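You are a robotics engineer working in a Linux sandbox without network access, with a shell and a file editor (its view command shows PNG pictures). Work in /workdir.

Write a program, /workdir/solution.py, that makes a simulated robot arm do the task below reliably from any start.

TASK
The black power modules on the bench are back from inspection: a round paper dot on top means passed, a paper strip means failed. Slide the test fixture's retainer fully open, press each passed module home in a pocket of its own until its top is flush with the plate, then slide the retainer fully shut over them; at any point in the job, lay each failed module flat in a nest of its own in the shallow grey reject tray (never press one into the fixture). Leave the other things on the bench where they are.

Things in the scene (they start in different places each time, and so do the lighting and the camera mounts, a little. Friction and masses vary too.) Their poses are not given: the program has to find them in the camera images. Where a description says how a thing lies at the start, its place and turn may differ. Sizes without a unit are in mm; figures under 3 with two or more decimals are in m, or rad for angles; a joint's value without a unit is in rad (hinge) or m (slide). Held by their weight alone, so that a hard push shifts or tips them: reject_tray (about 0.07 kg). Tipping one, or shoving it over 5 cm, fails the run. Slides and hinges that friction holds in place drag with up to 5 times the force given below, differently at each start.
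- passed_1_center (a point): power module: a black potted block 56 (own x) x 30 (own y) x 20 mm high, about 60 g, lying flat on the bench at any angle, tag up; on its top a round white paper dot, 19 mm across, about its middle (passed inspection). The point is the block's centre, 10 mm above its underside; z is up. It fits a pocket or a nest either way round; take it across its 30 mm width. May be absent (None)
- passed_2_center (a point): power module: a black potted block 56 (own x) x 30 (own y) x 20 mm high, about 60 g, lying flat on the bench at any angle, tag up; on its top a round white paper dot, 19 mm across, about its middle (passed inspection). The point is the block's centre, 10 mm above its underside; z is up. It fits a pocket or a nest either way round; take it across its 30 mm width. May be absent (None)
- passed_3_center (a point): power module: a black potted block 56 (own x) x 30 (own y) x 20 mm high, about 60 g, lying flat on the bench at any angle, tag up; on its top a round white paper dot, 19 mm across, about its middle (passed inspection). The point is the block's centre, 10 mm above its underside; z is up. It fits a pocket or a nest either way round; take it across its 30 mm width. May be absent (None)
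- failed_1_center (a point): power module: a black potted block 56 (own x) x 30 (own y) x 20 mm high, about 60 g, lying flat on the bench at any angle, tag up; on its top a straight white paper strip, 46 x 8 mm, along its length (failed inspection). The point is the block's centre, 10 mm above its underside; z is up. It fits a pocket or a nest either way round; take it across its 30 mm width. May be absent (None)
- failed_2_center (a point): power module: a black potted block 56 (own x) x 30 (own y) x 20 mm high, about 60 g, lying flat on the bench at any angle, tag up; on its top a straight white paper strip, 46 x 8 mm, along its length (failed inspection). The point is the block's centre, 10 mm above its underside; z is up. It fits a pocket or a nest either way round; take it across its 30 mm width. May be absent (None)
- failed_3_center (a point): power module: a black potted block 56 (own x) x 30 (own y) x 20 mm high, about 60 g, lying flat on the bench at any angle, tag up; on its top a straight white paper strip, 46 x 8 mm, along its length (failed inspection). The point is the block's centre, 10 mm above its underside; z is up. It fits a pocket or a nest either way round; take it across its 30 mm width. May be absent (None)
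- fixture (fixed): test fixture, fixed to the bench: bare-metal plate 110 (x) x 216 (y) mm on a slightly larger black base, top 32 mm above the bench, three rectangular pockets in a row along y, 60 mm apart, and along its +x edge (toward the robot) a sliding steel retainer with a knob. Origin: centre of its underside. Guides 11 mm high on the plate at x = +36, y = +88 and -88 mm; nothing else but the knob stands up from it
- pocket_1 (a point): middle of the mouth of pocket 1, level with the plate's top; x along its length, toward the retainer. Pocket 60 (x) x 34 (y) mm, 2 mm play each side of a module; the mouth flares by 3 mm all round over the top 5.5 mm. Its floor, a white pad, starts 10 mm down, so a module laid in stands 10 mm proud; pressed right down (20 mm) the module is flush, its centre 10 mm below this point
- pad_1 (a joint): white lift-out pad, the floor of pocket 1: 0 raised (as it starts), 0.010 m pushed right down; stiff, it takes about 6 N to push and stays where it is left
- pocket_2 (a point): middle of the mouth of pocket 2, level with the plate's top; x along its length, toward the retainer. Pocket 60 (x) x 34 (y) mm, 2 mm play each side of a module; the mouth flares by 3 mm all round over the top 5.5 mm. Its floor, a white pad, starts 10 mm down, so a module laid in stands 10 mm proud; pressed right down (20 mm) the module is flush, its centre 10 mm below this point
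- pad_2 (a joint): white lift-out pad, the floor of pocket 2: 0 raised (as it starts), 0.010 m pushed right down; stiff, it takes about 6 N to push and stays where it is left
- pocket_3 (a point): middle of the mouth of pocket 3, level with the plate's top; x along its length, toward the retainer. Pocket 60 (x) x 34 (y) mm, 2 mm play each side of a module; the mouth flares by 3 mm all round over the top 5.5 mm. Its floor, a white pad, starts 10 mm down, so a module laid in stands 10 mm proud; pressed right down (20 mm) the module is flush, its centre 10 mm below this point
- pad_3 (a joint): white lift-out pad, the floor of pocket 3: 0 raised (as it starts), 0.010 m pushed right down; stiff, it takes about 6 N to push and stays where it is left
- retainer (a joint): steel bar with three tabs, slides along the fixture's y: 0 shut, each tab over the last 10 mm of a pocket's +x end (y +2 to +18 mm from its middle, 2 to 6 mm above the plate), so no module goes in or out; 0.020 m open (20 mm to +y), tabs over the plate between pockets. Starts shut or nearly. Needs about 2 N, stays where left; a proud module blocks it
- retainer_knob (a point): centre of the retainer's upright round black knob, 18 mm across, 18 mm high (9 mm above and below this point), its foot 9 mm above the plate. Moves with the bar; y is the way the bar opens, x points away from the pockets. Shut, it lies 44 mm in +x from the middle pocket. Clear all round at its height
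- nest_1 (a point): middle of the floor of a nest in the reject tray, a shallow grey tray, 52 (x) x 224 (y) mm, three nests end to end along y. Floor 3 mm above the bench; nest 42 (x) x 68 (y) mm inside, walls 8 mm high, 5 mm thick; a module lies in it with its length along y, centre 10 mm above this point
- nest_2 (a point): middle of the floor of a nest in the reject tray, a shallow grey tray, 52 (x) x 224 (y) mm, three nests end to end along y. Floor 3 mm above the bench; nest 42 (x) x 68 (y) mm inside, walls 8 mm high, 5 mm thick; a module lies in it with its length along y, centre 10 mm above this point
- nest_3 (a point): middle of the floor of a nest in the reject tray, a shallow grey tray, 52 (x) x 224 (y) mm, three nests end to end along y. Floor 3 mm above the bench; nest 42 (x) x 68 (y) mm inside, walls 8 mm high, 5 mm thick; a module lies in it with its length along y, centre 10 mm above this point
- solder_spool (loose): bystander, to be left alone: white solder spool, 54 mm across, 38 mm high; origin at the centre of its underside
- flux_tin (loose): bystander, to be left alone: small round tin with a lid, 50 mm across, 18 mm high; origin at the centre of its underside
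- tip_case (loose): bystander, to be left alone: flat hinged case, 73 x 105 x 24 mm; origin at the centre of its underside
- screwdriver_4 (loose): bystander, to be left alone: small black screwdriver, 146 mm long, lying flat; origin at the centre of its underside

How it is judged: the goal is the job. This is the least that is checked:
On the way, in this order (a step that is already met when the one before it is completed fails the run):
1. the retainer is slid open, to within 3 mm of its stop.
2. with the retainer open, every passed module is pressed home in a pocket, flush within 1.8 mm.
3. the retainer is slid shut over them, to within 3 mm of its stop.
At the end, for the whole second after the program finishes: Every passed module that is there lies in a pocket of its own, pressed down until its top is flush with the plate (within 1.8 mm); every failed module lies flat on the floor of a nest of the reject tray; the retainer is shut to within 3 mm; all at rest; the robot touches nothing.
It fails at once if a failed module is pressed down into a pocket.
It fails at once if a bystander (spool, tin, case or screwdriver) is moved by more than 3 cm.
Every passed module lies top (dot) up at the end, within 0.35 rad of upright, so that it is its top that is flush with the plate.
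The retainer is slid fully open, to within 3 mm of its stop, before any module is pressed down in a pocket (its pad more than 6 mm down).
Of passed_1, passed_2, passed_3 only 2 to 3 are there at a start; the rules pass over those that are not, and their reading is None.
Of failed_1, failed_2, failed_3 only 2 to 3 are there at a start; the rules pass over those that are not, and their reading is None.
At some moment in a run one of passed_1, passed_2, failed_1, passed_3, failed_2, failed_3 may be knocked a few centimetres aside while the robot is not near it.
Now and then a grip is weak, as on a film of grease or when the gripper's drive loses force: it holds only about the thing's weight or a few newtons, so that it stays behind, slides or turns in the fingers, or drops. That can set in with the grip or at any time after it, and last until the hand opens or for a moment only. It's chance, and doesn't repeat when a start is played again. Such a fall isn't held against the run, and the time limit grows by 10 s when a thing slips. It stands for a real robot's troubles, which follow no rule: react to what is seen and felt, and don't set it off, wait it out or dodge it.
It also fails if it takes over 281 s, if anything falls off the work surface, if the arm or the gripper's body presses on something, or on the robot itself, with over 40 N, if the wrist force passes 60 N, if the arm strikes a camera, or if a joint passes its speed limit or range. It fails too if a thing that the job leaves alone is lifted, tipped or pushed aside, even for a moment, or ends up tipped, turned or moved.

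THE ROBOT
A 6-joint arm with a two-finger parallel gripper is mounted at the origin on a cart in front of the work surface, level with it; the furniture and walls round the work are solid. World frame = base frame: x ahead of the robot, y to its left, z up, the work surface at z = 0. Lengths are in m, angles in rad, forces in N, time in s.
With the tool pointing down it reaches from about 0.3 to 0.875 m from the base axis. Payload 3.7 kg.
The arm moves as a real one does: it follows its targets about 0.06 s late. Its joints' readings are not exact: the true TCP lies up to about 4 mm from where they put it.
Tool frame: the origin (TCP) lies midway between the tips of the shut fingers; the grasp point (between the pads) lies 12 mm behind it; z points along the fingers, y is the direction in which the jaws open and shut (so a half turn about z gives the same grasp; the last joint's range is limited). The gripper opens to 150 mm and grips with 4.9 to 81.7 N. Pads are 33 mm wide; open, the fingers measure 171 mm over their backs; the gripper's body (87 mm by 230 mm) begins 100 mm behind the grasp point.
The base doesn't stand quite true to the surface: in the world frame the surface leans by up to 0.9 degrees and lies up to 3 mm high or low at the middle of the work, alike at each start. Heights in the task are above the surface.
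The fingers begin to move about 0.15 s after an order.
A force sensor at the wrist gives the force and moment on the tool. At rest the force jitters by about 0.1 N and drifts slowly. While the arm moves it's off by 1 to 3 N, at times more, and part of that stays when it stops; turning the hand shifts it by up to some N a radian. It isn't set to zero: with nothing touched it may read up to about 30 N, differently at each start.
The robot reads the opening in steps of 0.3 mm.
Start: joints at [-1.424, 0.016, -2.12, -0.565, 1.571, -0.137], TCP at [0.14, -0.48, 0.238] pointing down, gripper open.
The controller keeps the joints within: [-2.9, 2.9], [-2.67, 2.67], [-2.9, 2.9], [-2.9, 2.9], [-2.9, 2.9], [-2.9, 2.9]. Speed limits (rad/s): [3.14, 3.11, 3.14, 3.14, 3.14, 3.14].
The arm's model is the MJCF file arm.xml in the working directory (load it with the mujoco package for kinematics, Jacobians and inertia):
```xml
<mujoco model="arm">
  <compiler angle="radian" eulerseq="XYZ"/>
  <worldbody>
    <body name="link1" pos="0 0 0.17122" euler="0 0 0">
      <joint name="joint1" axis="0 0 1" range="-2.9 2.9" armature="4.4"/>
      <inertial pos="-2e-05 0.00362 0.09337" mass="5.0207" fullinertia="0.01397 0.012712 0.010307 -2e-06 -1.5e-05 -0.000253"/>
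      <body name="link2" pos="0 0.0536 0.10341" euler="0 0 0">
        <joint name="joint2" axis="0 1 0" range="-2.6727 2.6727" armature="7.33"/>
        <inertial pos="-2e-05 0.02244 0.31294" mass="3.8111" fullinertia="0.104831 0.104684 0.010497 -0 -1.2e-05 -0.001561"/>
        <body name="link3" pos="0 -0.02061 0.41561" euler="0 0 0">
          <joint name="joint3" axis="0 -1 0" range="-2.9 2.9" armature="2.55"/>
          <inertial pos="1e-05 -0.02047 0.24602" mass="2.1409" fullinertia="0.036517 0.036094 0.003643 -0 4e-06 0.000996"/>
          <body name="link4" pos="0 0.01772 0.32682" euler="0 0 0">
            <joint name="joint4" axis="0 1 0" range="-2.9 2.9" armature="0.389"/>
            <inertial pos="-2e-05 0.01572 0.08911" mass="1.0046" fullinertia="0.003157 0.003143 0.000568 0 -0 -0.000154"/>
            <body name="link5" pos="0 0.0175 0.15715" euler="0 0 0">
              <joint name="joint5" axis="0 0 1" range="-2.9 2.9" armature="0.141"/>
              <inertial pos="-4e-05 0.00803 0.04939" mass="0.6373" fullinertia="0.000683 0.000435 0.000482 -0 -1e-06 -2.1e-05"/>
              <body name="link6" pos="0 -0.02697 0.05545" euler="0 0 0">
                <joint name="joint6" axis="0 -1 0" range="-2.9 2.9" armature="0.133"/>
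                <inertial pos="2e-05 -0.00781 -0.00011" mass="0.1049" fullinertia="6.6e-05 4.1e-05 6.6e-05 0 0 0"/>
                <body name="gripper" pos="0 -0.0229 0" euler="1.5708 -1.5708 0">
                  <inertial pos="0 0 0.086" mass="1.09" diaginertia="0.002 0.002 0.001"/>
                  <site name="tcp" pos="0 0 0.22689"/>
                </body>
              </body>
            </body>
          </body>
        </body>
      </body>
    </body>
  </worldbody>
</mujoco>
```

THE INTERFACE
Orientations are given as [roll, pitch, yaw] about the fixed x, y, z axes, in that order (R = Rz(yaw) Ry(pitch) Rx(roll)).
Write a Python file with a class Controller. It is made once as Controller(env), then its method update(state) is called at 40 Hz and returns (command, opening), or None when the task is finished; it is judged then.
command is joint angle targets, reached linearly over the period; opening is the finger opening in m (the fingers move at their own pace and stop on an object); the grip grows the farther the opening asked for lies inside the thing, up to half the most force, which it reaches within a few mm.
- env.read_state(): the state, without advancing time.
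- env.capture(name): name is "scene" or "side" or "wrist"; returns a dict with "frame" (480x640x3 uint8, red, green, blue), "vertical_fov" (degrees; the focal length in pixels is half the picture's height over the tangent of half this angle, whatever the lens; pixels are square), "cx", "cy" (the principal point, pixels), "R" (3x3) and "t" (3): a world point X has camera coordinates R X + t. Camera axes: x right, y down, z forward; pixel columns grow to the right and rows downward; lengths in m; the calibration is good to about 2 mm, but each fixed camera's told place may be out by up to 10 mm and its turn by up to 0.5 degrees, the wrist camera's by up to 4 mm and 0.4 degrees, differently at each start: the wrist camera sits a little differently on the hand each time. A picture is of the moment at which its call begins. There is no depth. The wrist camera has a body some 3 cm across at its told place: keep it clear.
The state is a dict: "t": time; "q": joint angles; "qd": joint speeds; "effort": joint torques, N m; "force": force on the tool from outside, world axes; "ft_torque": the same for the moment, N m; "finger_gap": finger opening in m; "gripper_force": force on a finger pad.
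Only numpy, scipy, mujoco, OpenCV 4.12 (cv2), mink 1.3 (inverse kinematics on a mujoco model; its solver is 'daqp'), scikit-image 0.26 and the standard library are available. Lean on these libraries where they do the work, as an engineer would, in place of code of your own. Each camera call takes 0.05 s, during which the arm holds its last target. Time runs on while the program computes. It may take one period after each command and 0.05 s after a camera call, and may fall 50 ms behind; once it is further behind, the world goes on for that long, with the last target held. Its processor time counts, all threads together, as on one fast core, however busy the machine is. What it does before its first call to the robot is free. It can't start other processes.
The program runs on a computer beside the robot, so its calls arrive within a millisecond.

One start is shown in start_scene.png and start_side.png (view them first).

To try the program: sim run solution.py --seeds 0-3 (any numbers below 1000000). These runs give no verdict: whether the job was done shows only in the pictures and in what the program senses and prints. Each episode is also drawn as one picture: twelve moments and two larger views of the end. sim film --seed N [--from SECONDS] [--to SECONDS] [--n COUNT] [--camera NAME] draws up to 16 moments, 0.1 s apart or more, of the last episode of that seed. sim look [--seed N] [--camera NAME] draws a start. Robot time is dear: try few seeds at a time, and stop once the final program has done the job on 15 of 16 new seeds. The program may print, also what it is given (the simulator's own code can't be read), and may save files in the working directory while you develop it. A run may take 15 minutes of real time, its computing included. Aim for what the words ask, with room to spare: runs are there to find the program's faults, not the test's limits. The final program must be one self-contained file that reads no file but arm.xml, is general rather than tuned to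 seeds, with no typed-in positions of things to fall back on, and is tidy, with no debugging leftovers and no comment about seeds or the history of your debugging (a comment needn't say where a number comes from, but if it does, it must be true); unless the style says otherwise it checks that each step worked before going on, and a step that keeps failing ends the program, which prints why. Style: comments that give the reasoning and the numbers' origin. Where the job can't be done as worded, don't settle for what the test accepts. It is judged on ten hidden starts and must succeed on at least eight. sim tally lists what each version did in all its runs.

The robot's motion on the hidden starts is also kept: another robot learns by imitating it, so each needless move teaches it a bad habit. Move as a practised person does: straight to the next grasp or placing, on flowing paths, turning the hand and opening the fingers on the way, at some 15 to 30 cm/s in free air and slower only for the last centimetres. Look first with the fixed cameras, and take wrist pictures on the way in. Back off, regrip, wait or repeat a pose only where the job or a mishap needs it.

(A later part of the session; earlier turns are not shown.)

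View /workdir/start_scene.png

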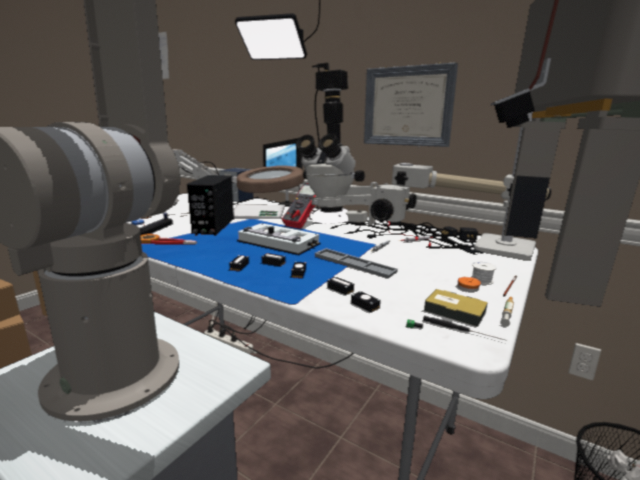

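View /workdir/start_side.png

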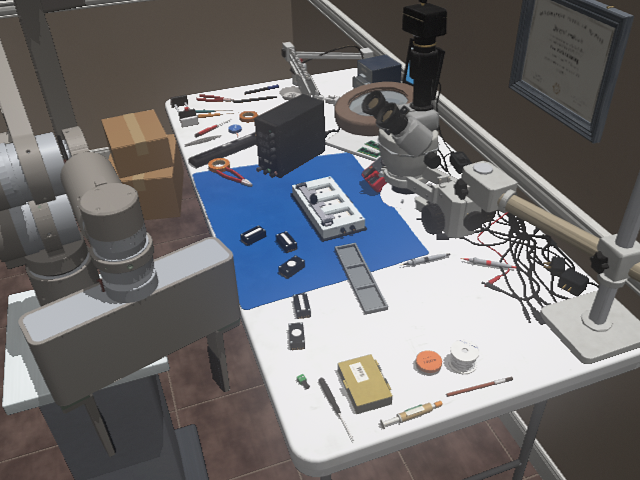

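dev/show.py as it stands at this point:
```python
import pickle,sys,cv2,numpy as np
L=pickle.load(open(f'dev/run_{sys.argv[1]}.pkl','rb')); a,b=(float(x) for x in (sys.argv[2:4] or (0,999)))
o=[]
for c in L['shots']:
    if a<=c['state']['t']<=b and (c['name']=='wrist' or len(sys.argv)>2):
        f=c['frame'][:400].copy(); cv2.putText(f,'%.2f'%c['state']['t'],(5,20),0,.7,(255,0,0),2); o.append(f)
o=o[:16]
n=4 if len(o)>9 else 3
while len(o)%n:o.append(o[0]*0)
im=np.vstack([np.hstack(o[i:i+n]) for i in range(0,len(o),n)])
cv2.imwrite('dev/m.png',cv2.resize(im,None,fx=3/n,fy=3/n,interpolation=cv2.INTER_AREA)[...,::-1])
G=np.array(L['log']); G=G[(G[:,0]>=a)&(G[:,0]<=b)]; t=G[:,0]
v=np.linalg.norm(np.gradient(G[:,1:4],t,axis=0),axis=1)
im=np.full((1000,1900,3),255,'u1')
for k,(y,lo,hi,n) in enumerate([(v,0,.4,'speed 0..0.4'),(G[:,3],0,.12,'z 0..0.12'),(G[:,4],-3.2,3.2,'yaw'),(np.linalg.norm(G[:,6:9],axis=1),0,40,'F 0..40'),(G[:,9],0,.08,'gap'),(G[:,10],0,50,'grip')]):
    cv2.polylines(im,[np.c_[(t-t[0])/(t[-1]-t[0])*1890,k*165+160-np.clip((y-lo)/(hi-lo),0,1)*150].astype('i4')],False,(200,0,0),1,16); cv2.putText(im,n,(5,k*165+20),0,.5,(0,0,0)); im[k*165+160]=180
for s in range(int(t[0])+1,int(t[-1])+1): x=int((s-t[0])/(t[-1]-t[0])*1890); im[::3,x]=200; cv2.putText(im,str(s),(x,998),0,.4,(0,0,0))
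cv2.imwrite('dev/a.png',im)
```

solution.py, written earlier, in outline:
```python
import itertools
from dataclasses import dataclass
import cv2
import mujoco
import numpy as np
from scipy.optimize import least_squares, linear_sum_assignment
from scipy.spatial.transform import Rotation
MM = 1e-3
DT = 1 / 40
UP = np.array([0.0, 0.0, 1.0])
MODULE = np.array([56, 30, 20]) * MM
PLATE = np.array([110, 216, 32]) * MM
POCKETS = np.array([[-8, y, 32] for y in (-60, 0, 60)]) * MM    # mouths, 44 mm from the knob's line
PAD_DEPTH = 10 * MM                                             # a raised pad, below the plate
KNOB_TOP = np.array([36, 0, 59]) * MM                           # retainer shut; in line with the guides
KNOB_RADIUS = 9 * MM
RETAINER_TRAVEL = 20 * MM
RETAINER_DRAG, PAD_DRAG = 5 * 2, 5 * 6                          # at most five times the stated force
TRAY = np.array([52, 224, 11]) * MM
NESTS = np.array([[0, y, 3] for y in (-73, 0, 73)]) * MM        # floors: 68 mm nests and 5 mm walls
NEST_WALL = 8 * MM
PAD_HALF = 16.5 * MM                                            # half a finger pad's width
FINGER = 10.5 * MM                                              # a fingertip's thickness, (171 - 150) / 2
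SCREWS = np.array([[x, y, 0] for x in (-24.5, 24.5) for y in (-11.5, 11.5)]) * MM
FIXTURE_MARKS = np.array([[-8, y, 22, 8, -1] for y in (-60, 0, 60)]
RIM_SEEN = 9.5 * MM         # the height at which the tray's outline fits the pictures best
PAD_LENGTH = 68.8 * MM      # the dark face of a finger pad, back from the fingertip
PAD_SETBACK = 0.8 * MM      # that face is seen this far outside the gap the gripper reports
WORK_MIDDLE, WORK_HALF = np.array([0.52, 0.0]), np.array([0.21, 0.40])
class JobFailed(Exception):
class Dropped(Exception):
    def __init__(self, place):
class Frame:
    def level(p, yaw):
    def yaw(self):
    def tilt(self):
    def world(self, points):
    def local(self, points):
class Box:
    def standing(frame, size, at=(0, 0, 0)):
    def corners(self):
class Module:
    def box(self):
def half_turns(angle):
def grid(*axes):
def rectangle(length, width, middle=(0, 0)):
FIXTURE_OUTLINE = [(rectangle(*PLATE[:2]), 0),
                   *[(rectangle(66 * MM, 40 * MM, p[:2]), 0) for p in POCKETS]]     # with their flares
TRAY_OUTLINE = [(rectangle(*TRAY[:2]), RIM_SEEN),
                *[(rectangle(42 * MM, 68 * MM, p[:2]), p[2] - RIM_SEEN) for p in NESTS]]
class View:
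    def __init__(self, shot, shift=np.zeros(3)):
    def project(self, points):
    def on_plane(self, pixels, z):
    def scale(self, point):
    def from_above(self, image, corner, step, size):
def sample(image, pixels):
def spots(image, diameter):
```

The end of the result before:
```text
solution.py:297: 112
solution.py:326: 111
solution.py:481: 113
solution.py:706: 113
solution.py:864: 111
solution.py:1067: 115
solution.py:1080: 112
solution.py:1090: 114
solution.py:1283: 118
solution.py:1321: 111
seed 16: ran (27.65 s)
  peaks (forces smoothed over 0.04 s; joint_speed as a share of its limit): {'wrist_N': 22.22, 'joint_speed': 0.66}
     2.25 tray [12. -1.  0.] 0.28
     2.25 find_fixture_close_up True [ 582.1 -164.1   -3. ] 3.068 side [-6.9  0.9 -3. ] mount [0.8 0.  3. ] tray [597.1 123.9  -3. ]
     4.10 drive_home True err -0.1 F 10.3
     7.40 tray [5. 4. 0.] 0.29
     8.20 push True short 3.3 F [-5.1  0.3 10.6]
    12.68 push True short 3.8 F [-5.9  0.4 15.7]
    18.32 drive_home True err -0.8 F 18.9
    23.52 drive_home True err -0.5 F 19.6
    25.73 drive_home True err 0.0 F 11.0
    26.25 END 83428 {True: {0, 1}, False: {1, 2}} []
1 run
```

```bash
cd /workdir && ls -t | head -8; python dev/show.py 83428; sim tally | tail -30
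```

View /workdir/dev/m.png

```text
pics
solution.py
dev
arm.xml
start_scene.png
start_side.png
versions 1-3: 18 runs
version 4, dev/micro.py: 1 runs, on seeds 14; peak wrist force 1 N, highest fall 0 mm, largest shift of a thing to be left alone 0 mm
version 5, dev/micro.py: 1 runs, on seeds 14; peak wrist force 1 N, highest fall 0 mm, largest shift of a thing to be left alone 0 mm
version 6, dev/probe.py: 1 runs, on seeds 14; peak wrist force 44 N, highest fall 0 mm, largest shift of a thing to be left alone 0 mm
version 7, dev/spd.py: 1 runs, on seeds 0; peak wrist force 0 N, highest fall 0 mm, largest shift of a thing to be left alone 0 mm
version 8, dev/dbg.py: 1 runs, on seeds 0; peak wrist force 30 N, highest fall 0 mm, largest shift of a thing to be left alone 0 mm
version 9, dev/dbg.py: 4 runs, on seeds 1-4; peak wrist force 27 N, highest fall 0 mm, largest shift of a thing to be left alone 0 mm
version 10, dev/dbg.py: 8 runs, on seeds 5-12; peak wrist force 41 N, highest fall 0 mm, largest shift of a thing to be left alone 0 mm
version 11, dev/dbgi.py: 4 runs, on seeds 9-12; peak wrist force 30 N, highest fall 26 mm, largest shift of a thing to be left alone 0 mm
version 12, dev/dbg.py: 12 runs, on seeds 13-24; peak wrist force 32 N, highest fall 1 mm, largest shift of a thing to be left alone 0 mm
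version 13, dev/dbg.py: 1 runs, on seeds 14; peak wrist force 29 N, highest fall 0 mm, largest shift of a thing to be left alone 0 mm
version 14, dev/dbg.py: 4 runs, on seeds 14,16-17,20; peak wrist force 32 N, highest fall 4 mm, largest shift of a thing to be left alone 0 mm
version 15, dev/dbg.py: 1 runs, on seeds 16; peak wrist force 22 N, highest fall 0 mm, largest shift of a thing to be left alone 0 mm
The program as it stands hasn't run.
```

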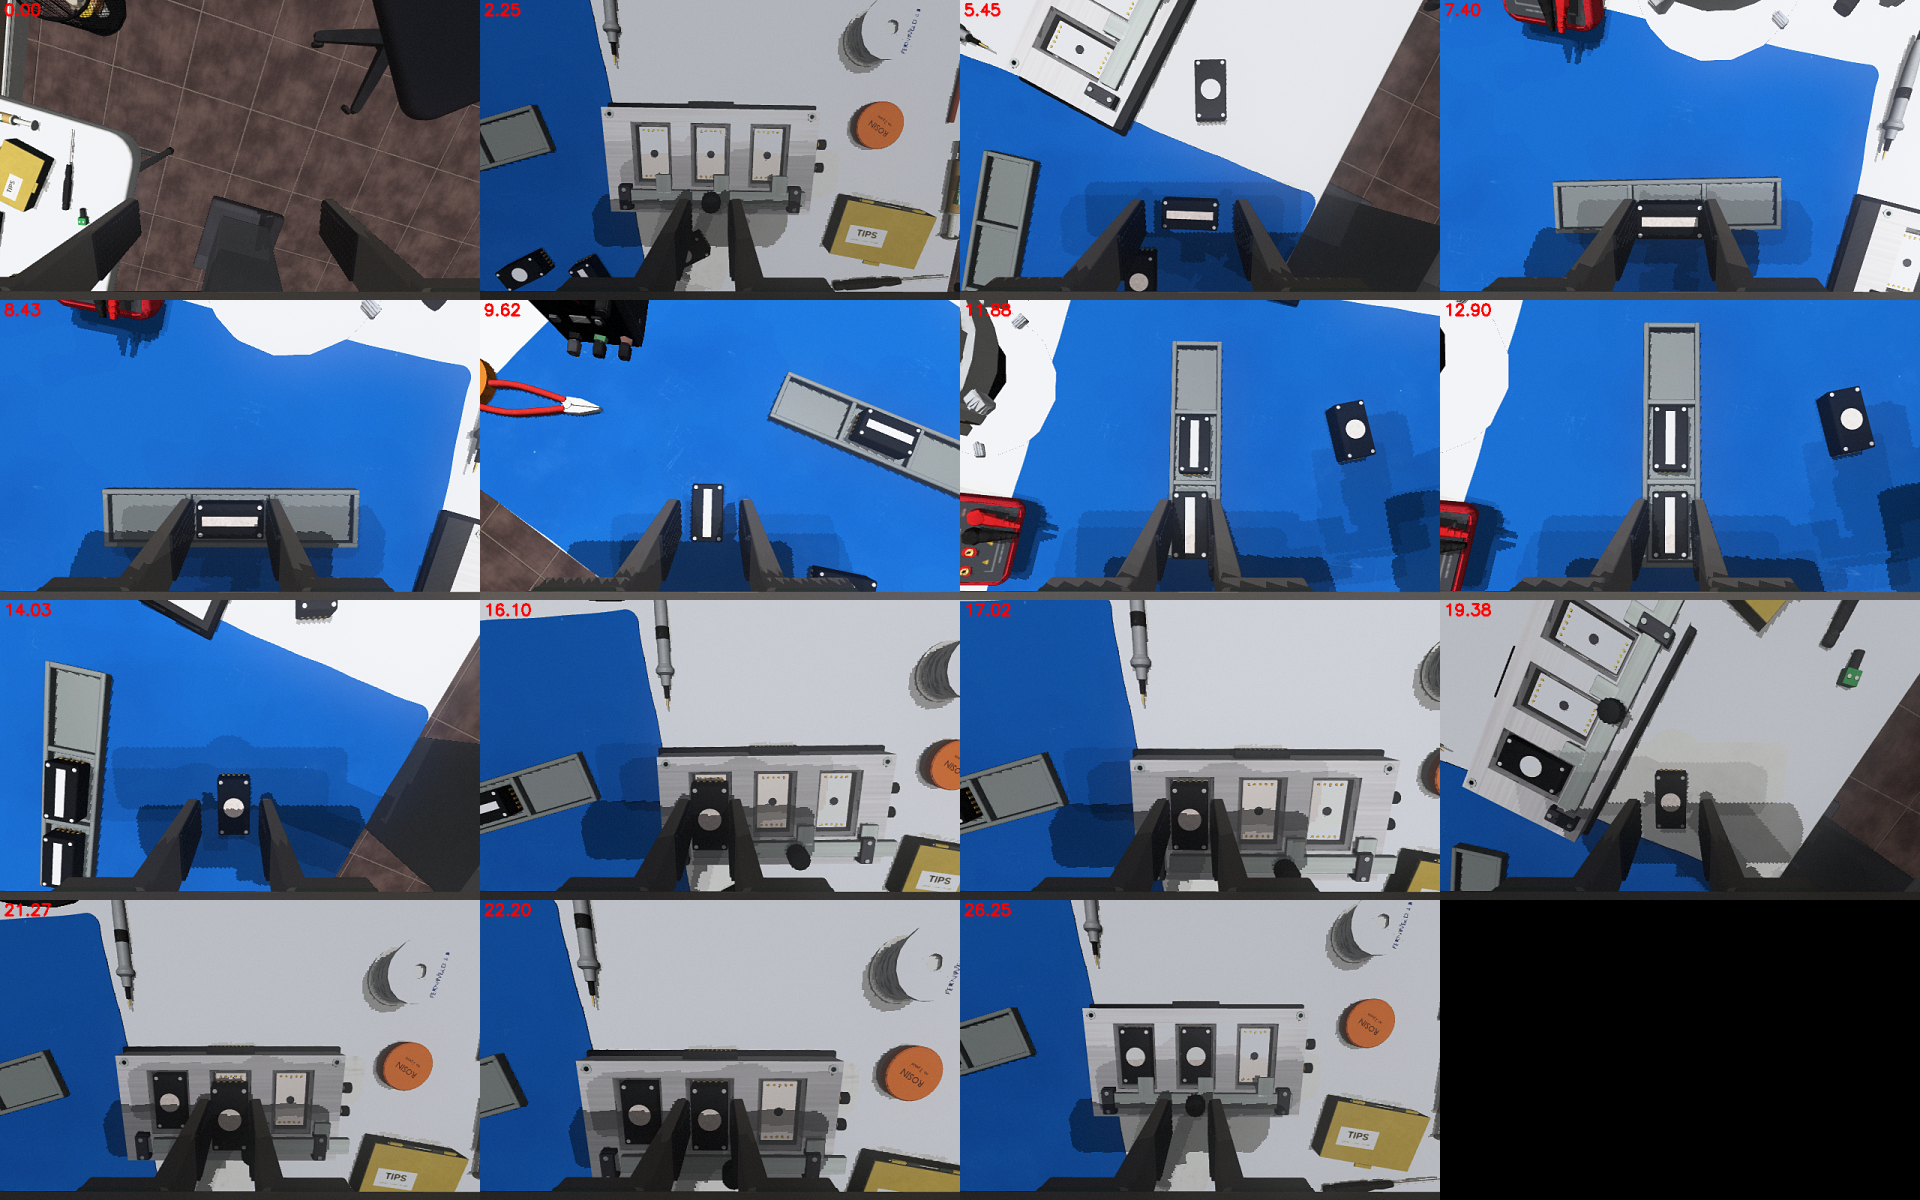

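```bash
cd /workdir && cat > dev/t20.py <<'E'
import sys,glob,pickle; sys.path.insert(0,'.')
import numpy as np, solution as S
from solution import *
class E:
    def read_state(s): return dict(q=np.array([-1.424,0.016,-2.12,-0.565,1.571,-0.137]),finger_gap=.15,force=np.zeros(3))
seen=set()
for f in sorted(glob.glob('dev/run_*.pkl')):
    L=pickle.load(open(f,'rb'))
    if 'tray' not in L: continue
    c=Controller(E()); c.tray=Frame(*L['tray']); c.fixture=Frame(*L['fix'])
    out=[]
    for slot in range(3):
        top=c.seat(False,slot); o=[]
        for ends in (False,True):
            ok=[(g.lean,round(y,1)) for _,g in possible_grips(True) if g.by_ends==ends for y in g.yaws(top) if c.can_work_at(g.hand(top,y),.025)]
            o.append(ok[0][0] if ok else None)
        out.append(o)
    print(f[8:-4],np.round(c.tray.p[:2],3),round(c.tray.yaw,2),out)
E
python dev/t20.py
```

```text
14745 [0.624 0.203] 0.16 [[None, 0.33], [None, 0.33], [None, None]]
15317 [ 0.575 -0.139] -0.19 [[0, 0], [0, 0], [0, 0]]
15945 [0.598 0.212] -0.29 [[0, 0], [None, 0], [None, 0]]
18245 [ 0.639 -0.087] -0.11 [[None, 0], [None, 0.17], [None, 0.17]]
20990 [0.63  0.162] -0.05 [[None, 0.33], [None, 0.33], [None, 0.33]]
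23654 [0.575 0.227] -0.27 [[0, 0], [0, 0], [0.33, None]]
2610 [ 0.584 -0.162] -0.25 [[0, 0], [0, 0], [0, 0]]
32659 [0.55  0.211] 0.26 [[0, 0], [0, 0], [0, 0.45]]
38608 [ 0.586 -0.09 ] -0.18 [[0, 0], [0, 0], [0, 0]]
39023 [0.586 0.239] -0.02 [[None, 0.17], [None, 0.17], [None, None]]
40503 [ 0.588 -0.148] -0.24 [[0, 0], [0, 0], [0, 0]]
4075 [0.619 0.151] 0.06 [[None, 0.33], [None, 0.33], [None, 0.33]]
42958 [ 0.574 -0.1  ] 0.2 [[0, 0], [0, 0], [0, 0]]
43018 [ 0.606 -0.177] -0.29 [[0, 0], [0, 0], [0.45, 0]]
51792 [0.547 0.185] -0.25 [[0, 0], [0, 0], [0, 0]]
60934 [0.633 0.124] -0.2 [[0.33, 0], [None, 0.33], [None, -0.17]]
62441 [ 0.601 -0.082] 0.13 [[0, 0], [0, 0], [0, 0]]
62910 [0.666 0.172] 0.13 [[None, None], [None, None], [None, 0.45]]
66952 [ 0.625 -0.2  ] -0.12 [[0, 0], [0.33, 0], [None, 0]]
67450 [0.557 0.123] 0.25 [[0, 0], [0, 0], [0, 0]]
75812 [0.574 0.174] 0.19 [[None, 0.17], [0, 0], [0, 0]]
83428 [0.603 0.128] 0.2 [[None, 0.33], [None, 0.17], [0.33, 0.17]]
88867 [ 0.579 -0.133] 0.05 [[0, 0], [0, 0], [0, 0]]
90251 [0.561 0.199] -0.31 [[0, 0], [0, 0], [0.17, 0]]
91920 [ 0.592 -0.144] -0.06 [[0, 0], [0, 0], [0, 0]]
```

```bash
cd /workdir && ls -la --time-style=full-iso dev/run_62910.pkl dev/run_14745.pkl dev/run_39023.pkl dev/run_83428.pkl; python dev/show.py 62910; ls pics | head -50
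```

View /workdir/dev/m.png

```text
-rw-r--r-- 1 agent agent 24146090 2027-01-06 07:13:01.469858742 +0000 dev/run_14745.pkl
-rw-r--r-- 1 agent agent 28787745 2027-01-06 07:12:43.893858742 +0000 dev/run_39023.pkl
-rw-r--r-- 1 agent agent 43603101 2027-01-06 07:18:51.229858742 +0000 dev/run_62910.pkl
-rw-r--r-- 1 agent agent 24135978 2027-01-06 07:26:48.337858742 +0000 dev/run_83428.pkl
film_19_14.png
film_20_14.png
film_21_14.png
film_23_0.png
film_27_1.png
film_27_2.png
film_27_3.png
film_27_4.png
film_35_10.png
film_35_11.png
film_35_12.png
film_35_5.png
film_35_6.png
film_35_7.png
film_35_8.png
film_35_9.png
film_39_10.png
film_39_11.png
film_39_12.png
film_39_9.png
film_3_0.png
film_4_2.png
film_51_13.png
film_51_14.png
film_51_15.png
film_51_16.png
film_51_17.png
film_51_18.png
film_51_19.png
film_51_20.png
film_51_21.png
film_51_22.png
film_51_23.png
film_51_24.png
film_52_14.png
film_53_14.png
film_55_16.png
film_55_17.png
film_56_20.png
film_57_16.png
look_1.png
look_2.png
look_3.png
look_4.png
look_5.png
look_6.png
part_0_14.png
```

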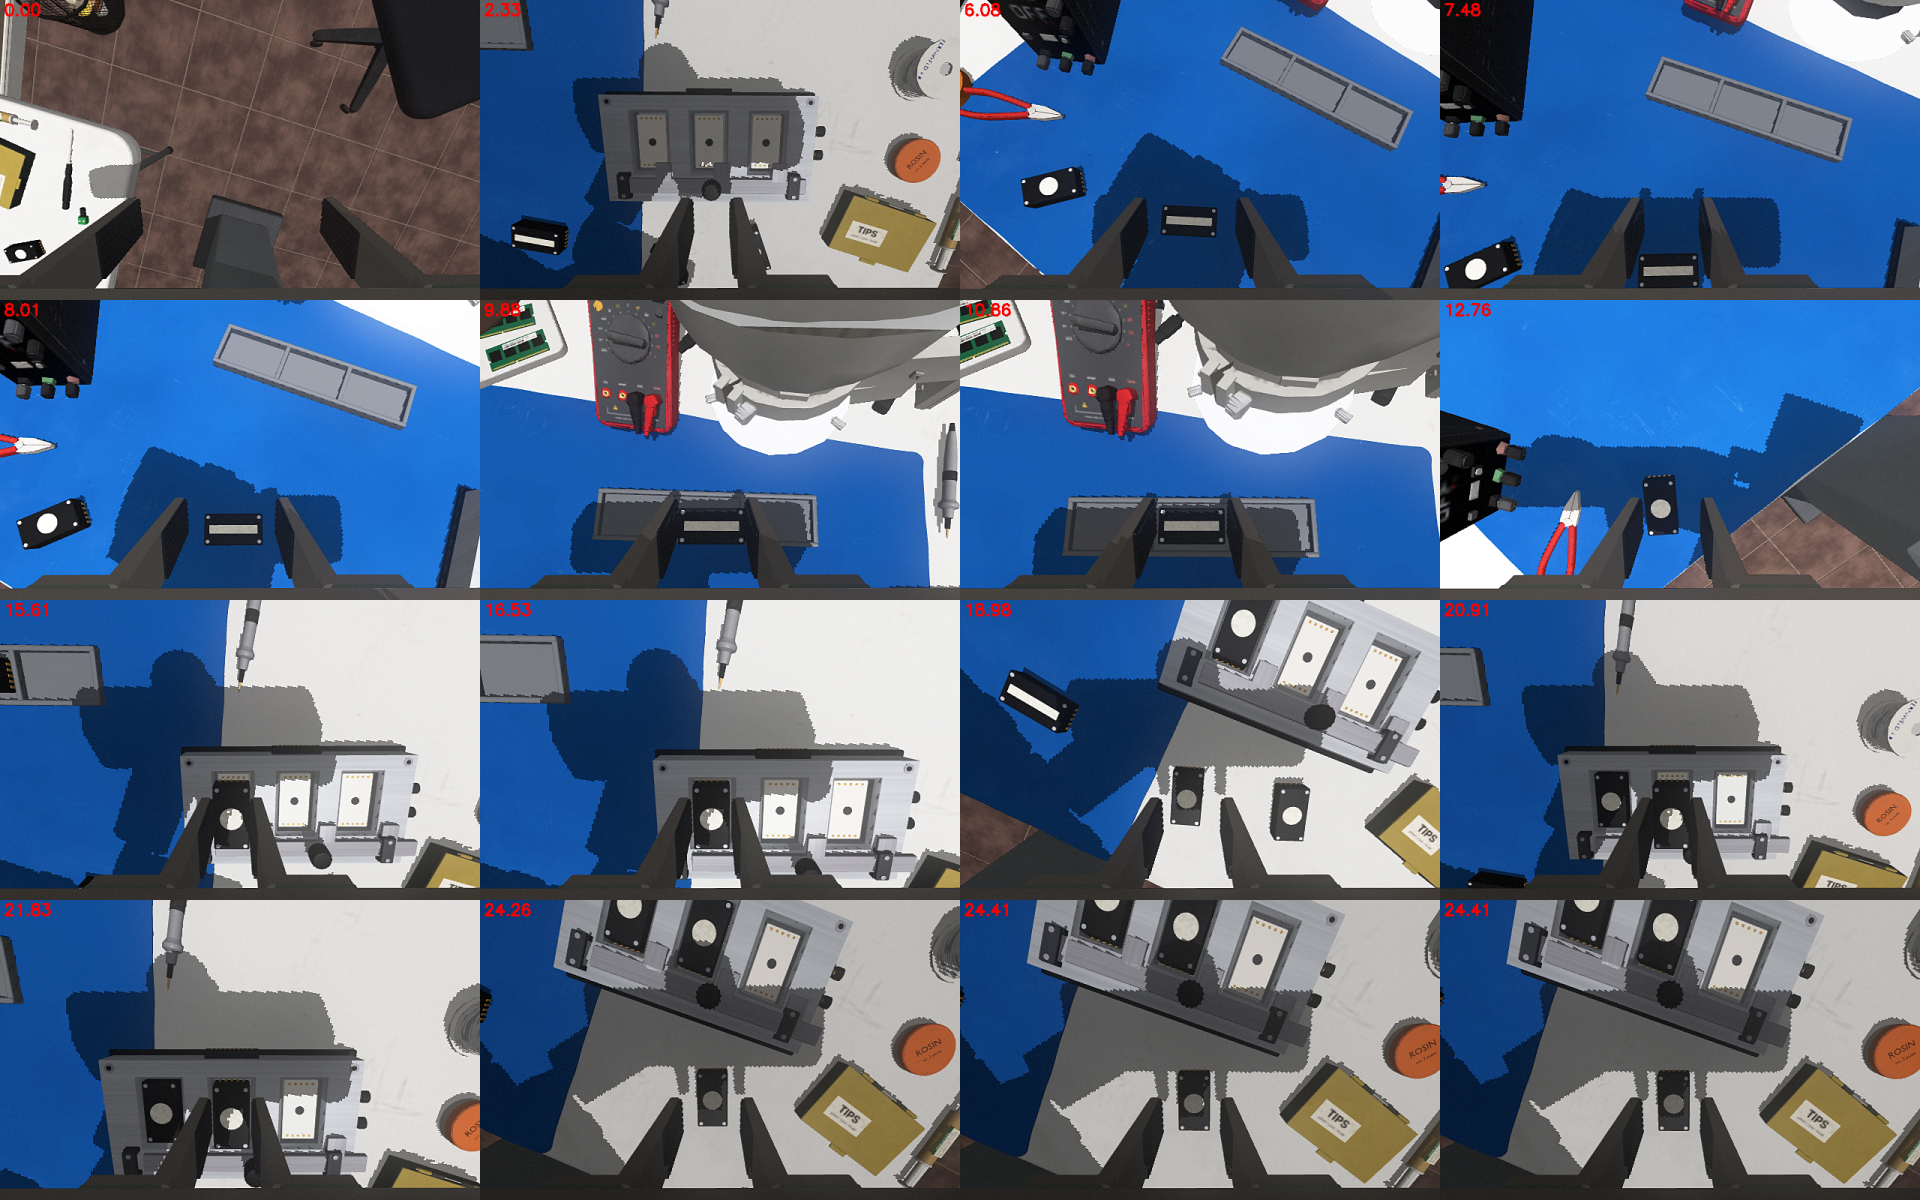

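```bash
cd /workdir && python dev/show.py 62910 24 80; cat > dev/t21.py <<'E'
import sys,glob,pickle; sys.path.insert(0,'.')
import numpy as np, solution as S
from solution import *
class E:
    def read_state(s): return dict(q=np.array([-1.424,0.016,-2.12,-0.565,1.571,-0.137]),finger_gap=.15,force=np.zeros(3))
c=Controller(E()); rng=np.random.default_rng(0)
for room in (.01,.005,.002):
  S.FURNITURE_ROOM=room; rng=np.random.default_rng(0); n=np.zeros(4,int); nw=np.zeros(4,int); bad=[]
  for i in range(150):
    c.tray=Frame.level([rng.uniform(.55,.66),rng.uniform(.12,.24),0],rng.uniform(-.3,.3))
    k=kw=0
    for slot in range(3):
        top=c.seat(False,slot)
        w=any(c.can_work_at(g.hand(top,y),.025) for _,g in possible_grips(False) for y in g.yaws(top))
        e=w or any(c.can_work_at(g.hand(top,y),.025) for _,g in possible_grips(True) if g.by_ends for y in g.yaws(top))
        k+=e; kw+=w
    n[k]+=1; nw[kw]+=1
    if k<3: bad.append(np.round([*c.tray.p[:2],c.tray.yaw,k],2).tolist())
  print(room,n,nw,bad[:25])
E
python dev/t21.py
```

View /workdir/dev/m.png

```text
0.01 [  0   3  33 114] [82 24 20 24] [[0.62, 0.21, 0.03, 2.0], [0.65, 0.22, -0.3, 2.0], [0.6, 0.23, -0.0, 2.0], [0.65, 0.18, 0.15, 2.0], [0.65, 0.24, -0.29, 2.0], [0.65, 0.24, 0.27, 1.0], [0.64, 0.23, -0.14, 2.0], [0.6, 0.22, 0.08, 2.0], [0.59, 0.23, -0.27, 2.0], [0.65, 0.14, 0.22, 2.0], [0.6, 0.24, 0.17, 2.0], [0.66, 0.16, -0.19, 2.0], [0.65, 0.22, 0.1, 2.0], [0.66, 0.23, 0.15, 1.0], [0.59, 0.23, 0.04, 2.0], [0.65, 0.18, 0.25, 2.0], [0.63, 0.23, -0.22, 2.0], [0.6, 0.22, 0.06, 2.0], [0.62, 0.23, -0.26, 2.0], [0.6, 0.23, -0.25, 2.0], [0.63, 0.21, 0.18, 2.0], [0.63, 0.22, -0.22, 2.0], [0.63, 0.22, 0.29, 2.0], [0.64, 0.17, 0.29, 2.0], [0.66, 0.18, 0.15, 2.0]]
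0.005 [  0   0  23 127] [70 26 16 38] [[0.65, 0.22, -0.3, 2.0], [0.6, 0.23, -0.0, 2.0], [0.65, 0.24, -0.29, 2.0], [0.65, 0.24, 0.27, 2.0], [0.64, 0.23, -0.14, 2.0], [0.59, 0.23, -0.27, 2.0], [0.6, 0.24, 0.17, 2.0], [0.65, 0.22, 0.1, 2.0], [0.66, 0.23, 0.15, 2.0], [0.59, 0.23, 0.04, 2.0], [0.63, 0.23, -0.22, 2.0], [0.6, 0.22, 0.06, 2.0], [0.62, 0.23, -0.26, 2.0], [0.6, 0.23, -0.25, 2.0], [0.63, 0.21, 0.18, 2.0], [0.63, 0.22, 0.29, 2.0], [0.6, 0.23, -0.25, 2.0], [0.6, 0.22, 0.11, 2.0], [0.65, 0.22, -0.19, 2.0], [0.66, 0.15, 0.2, 2.0], [0.63, 0.24, 0.04, 2.0], [0.66, 0.22, 0.17, 2.0], [0.61, 0.22, -0.01, 2.0]]
0.002 [  0   0   7 143] [62 20 20 48] [[0.6, 0.23, -0.0, 2.0], [0.65, 0.24, -0.29, 2.0], [0.65, 0.24, 0.27, 2.0], [0.66, 0.23, 0.15, 2.0], [0.6, 0.22, 0.06, 2.0], [0.66, 0.15, 0.2, 2.0], [0.63, 0.24, 0.04, 2.0]]
```

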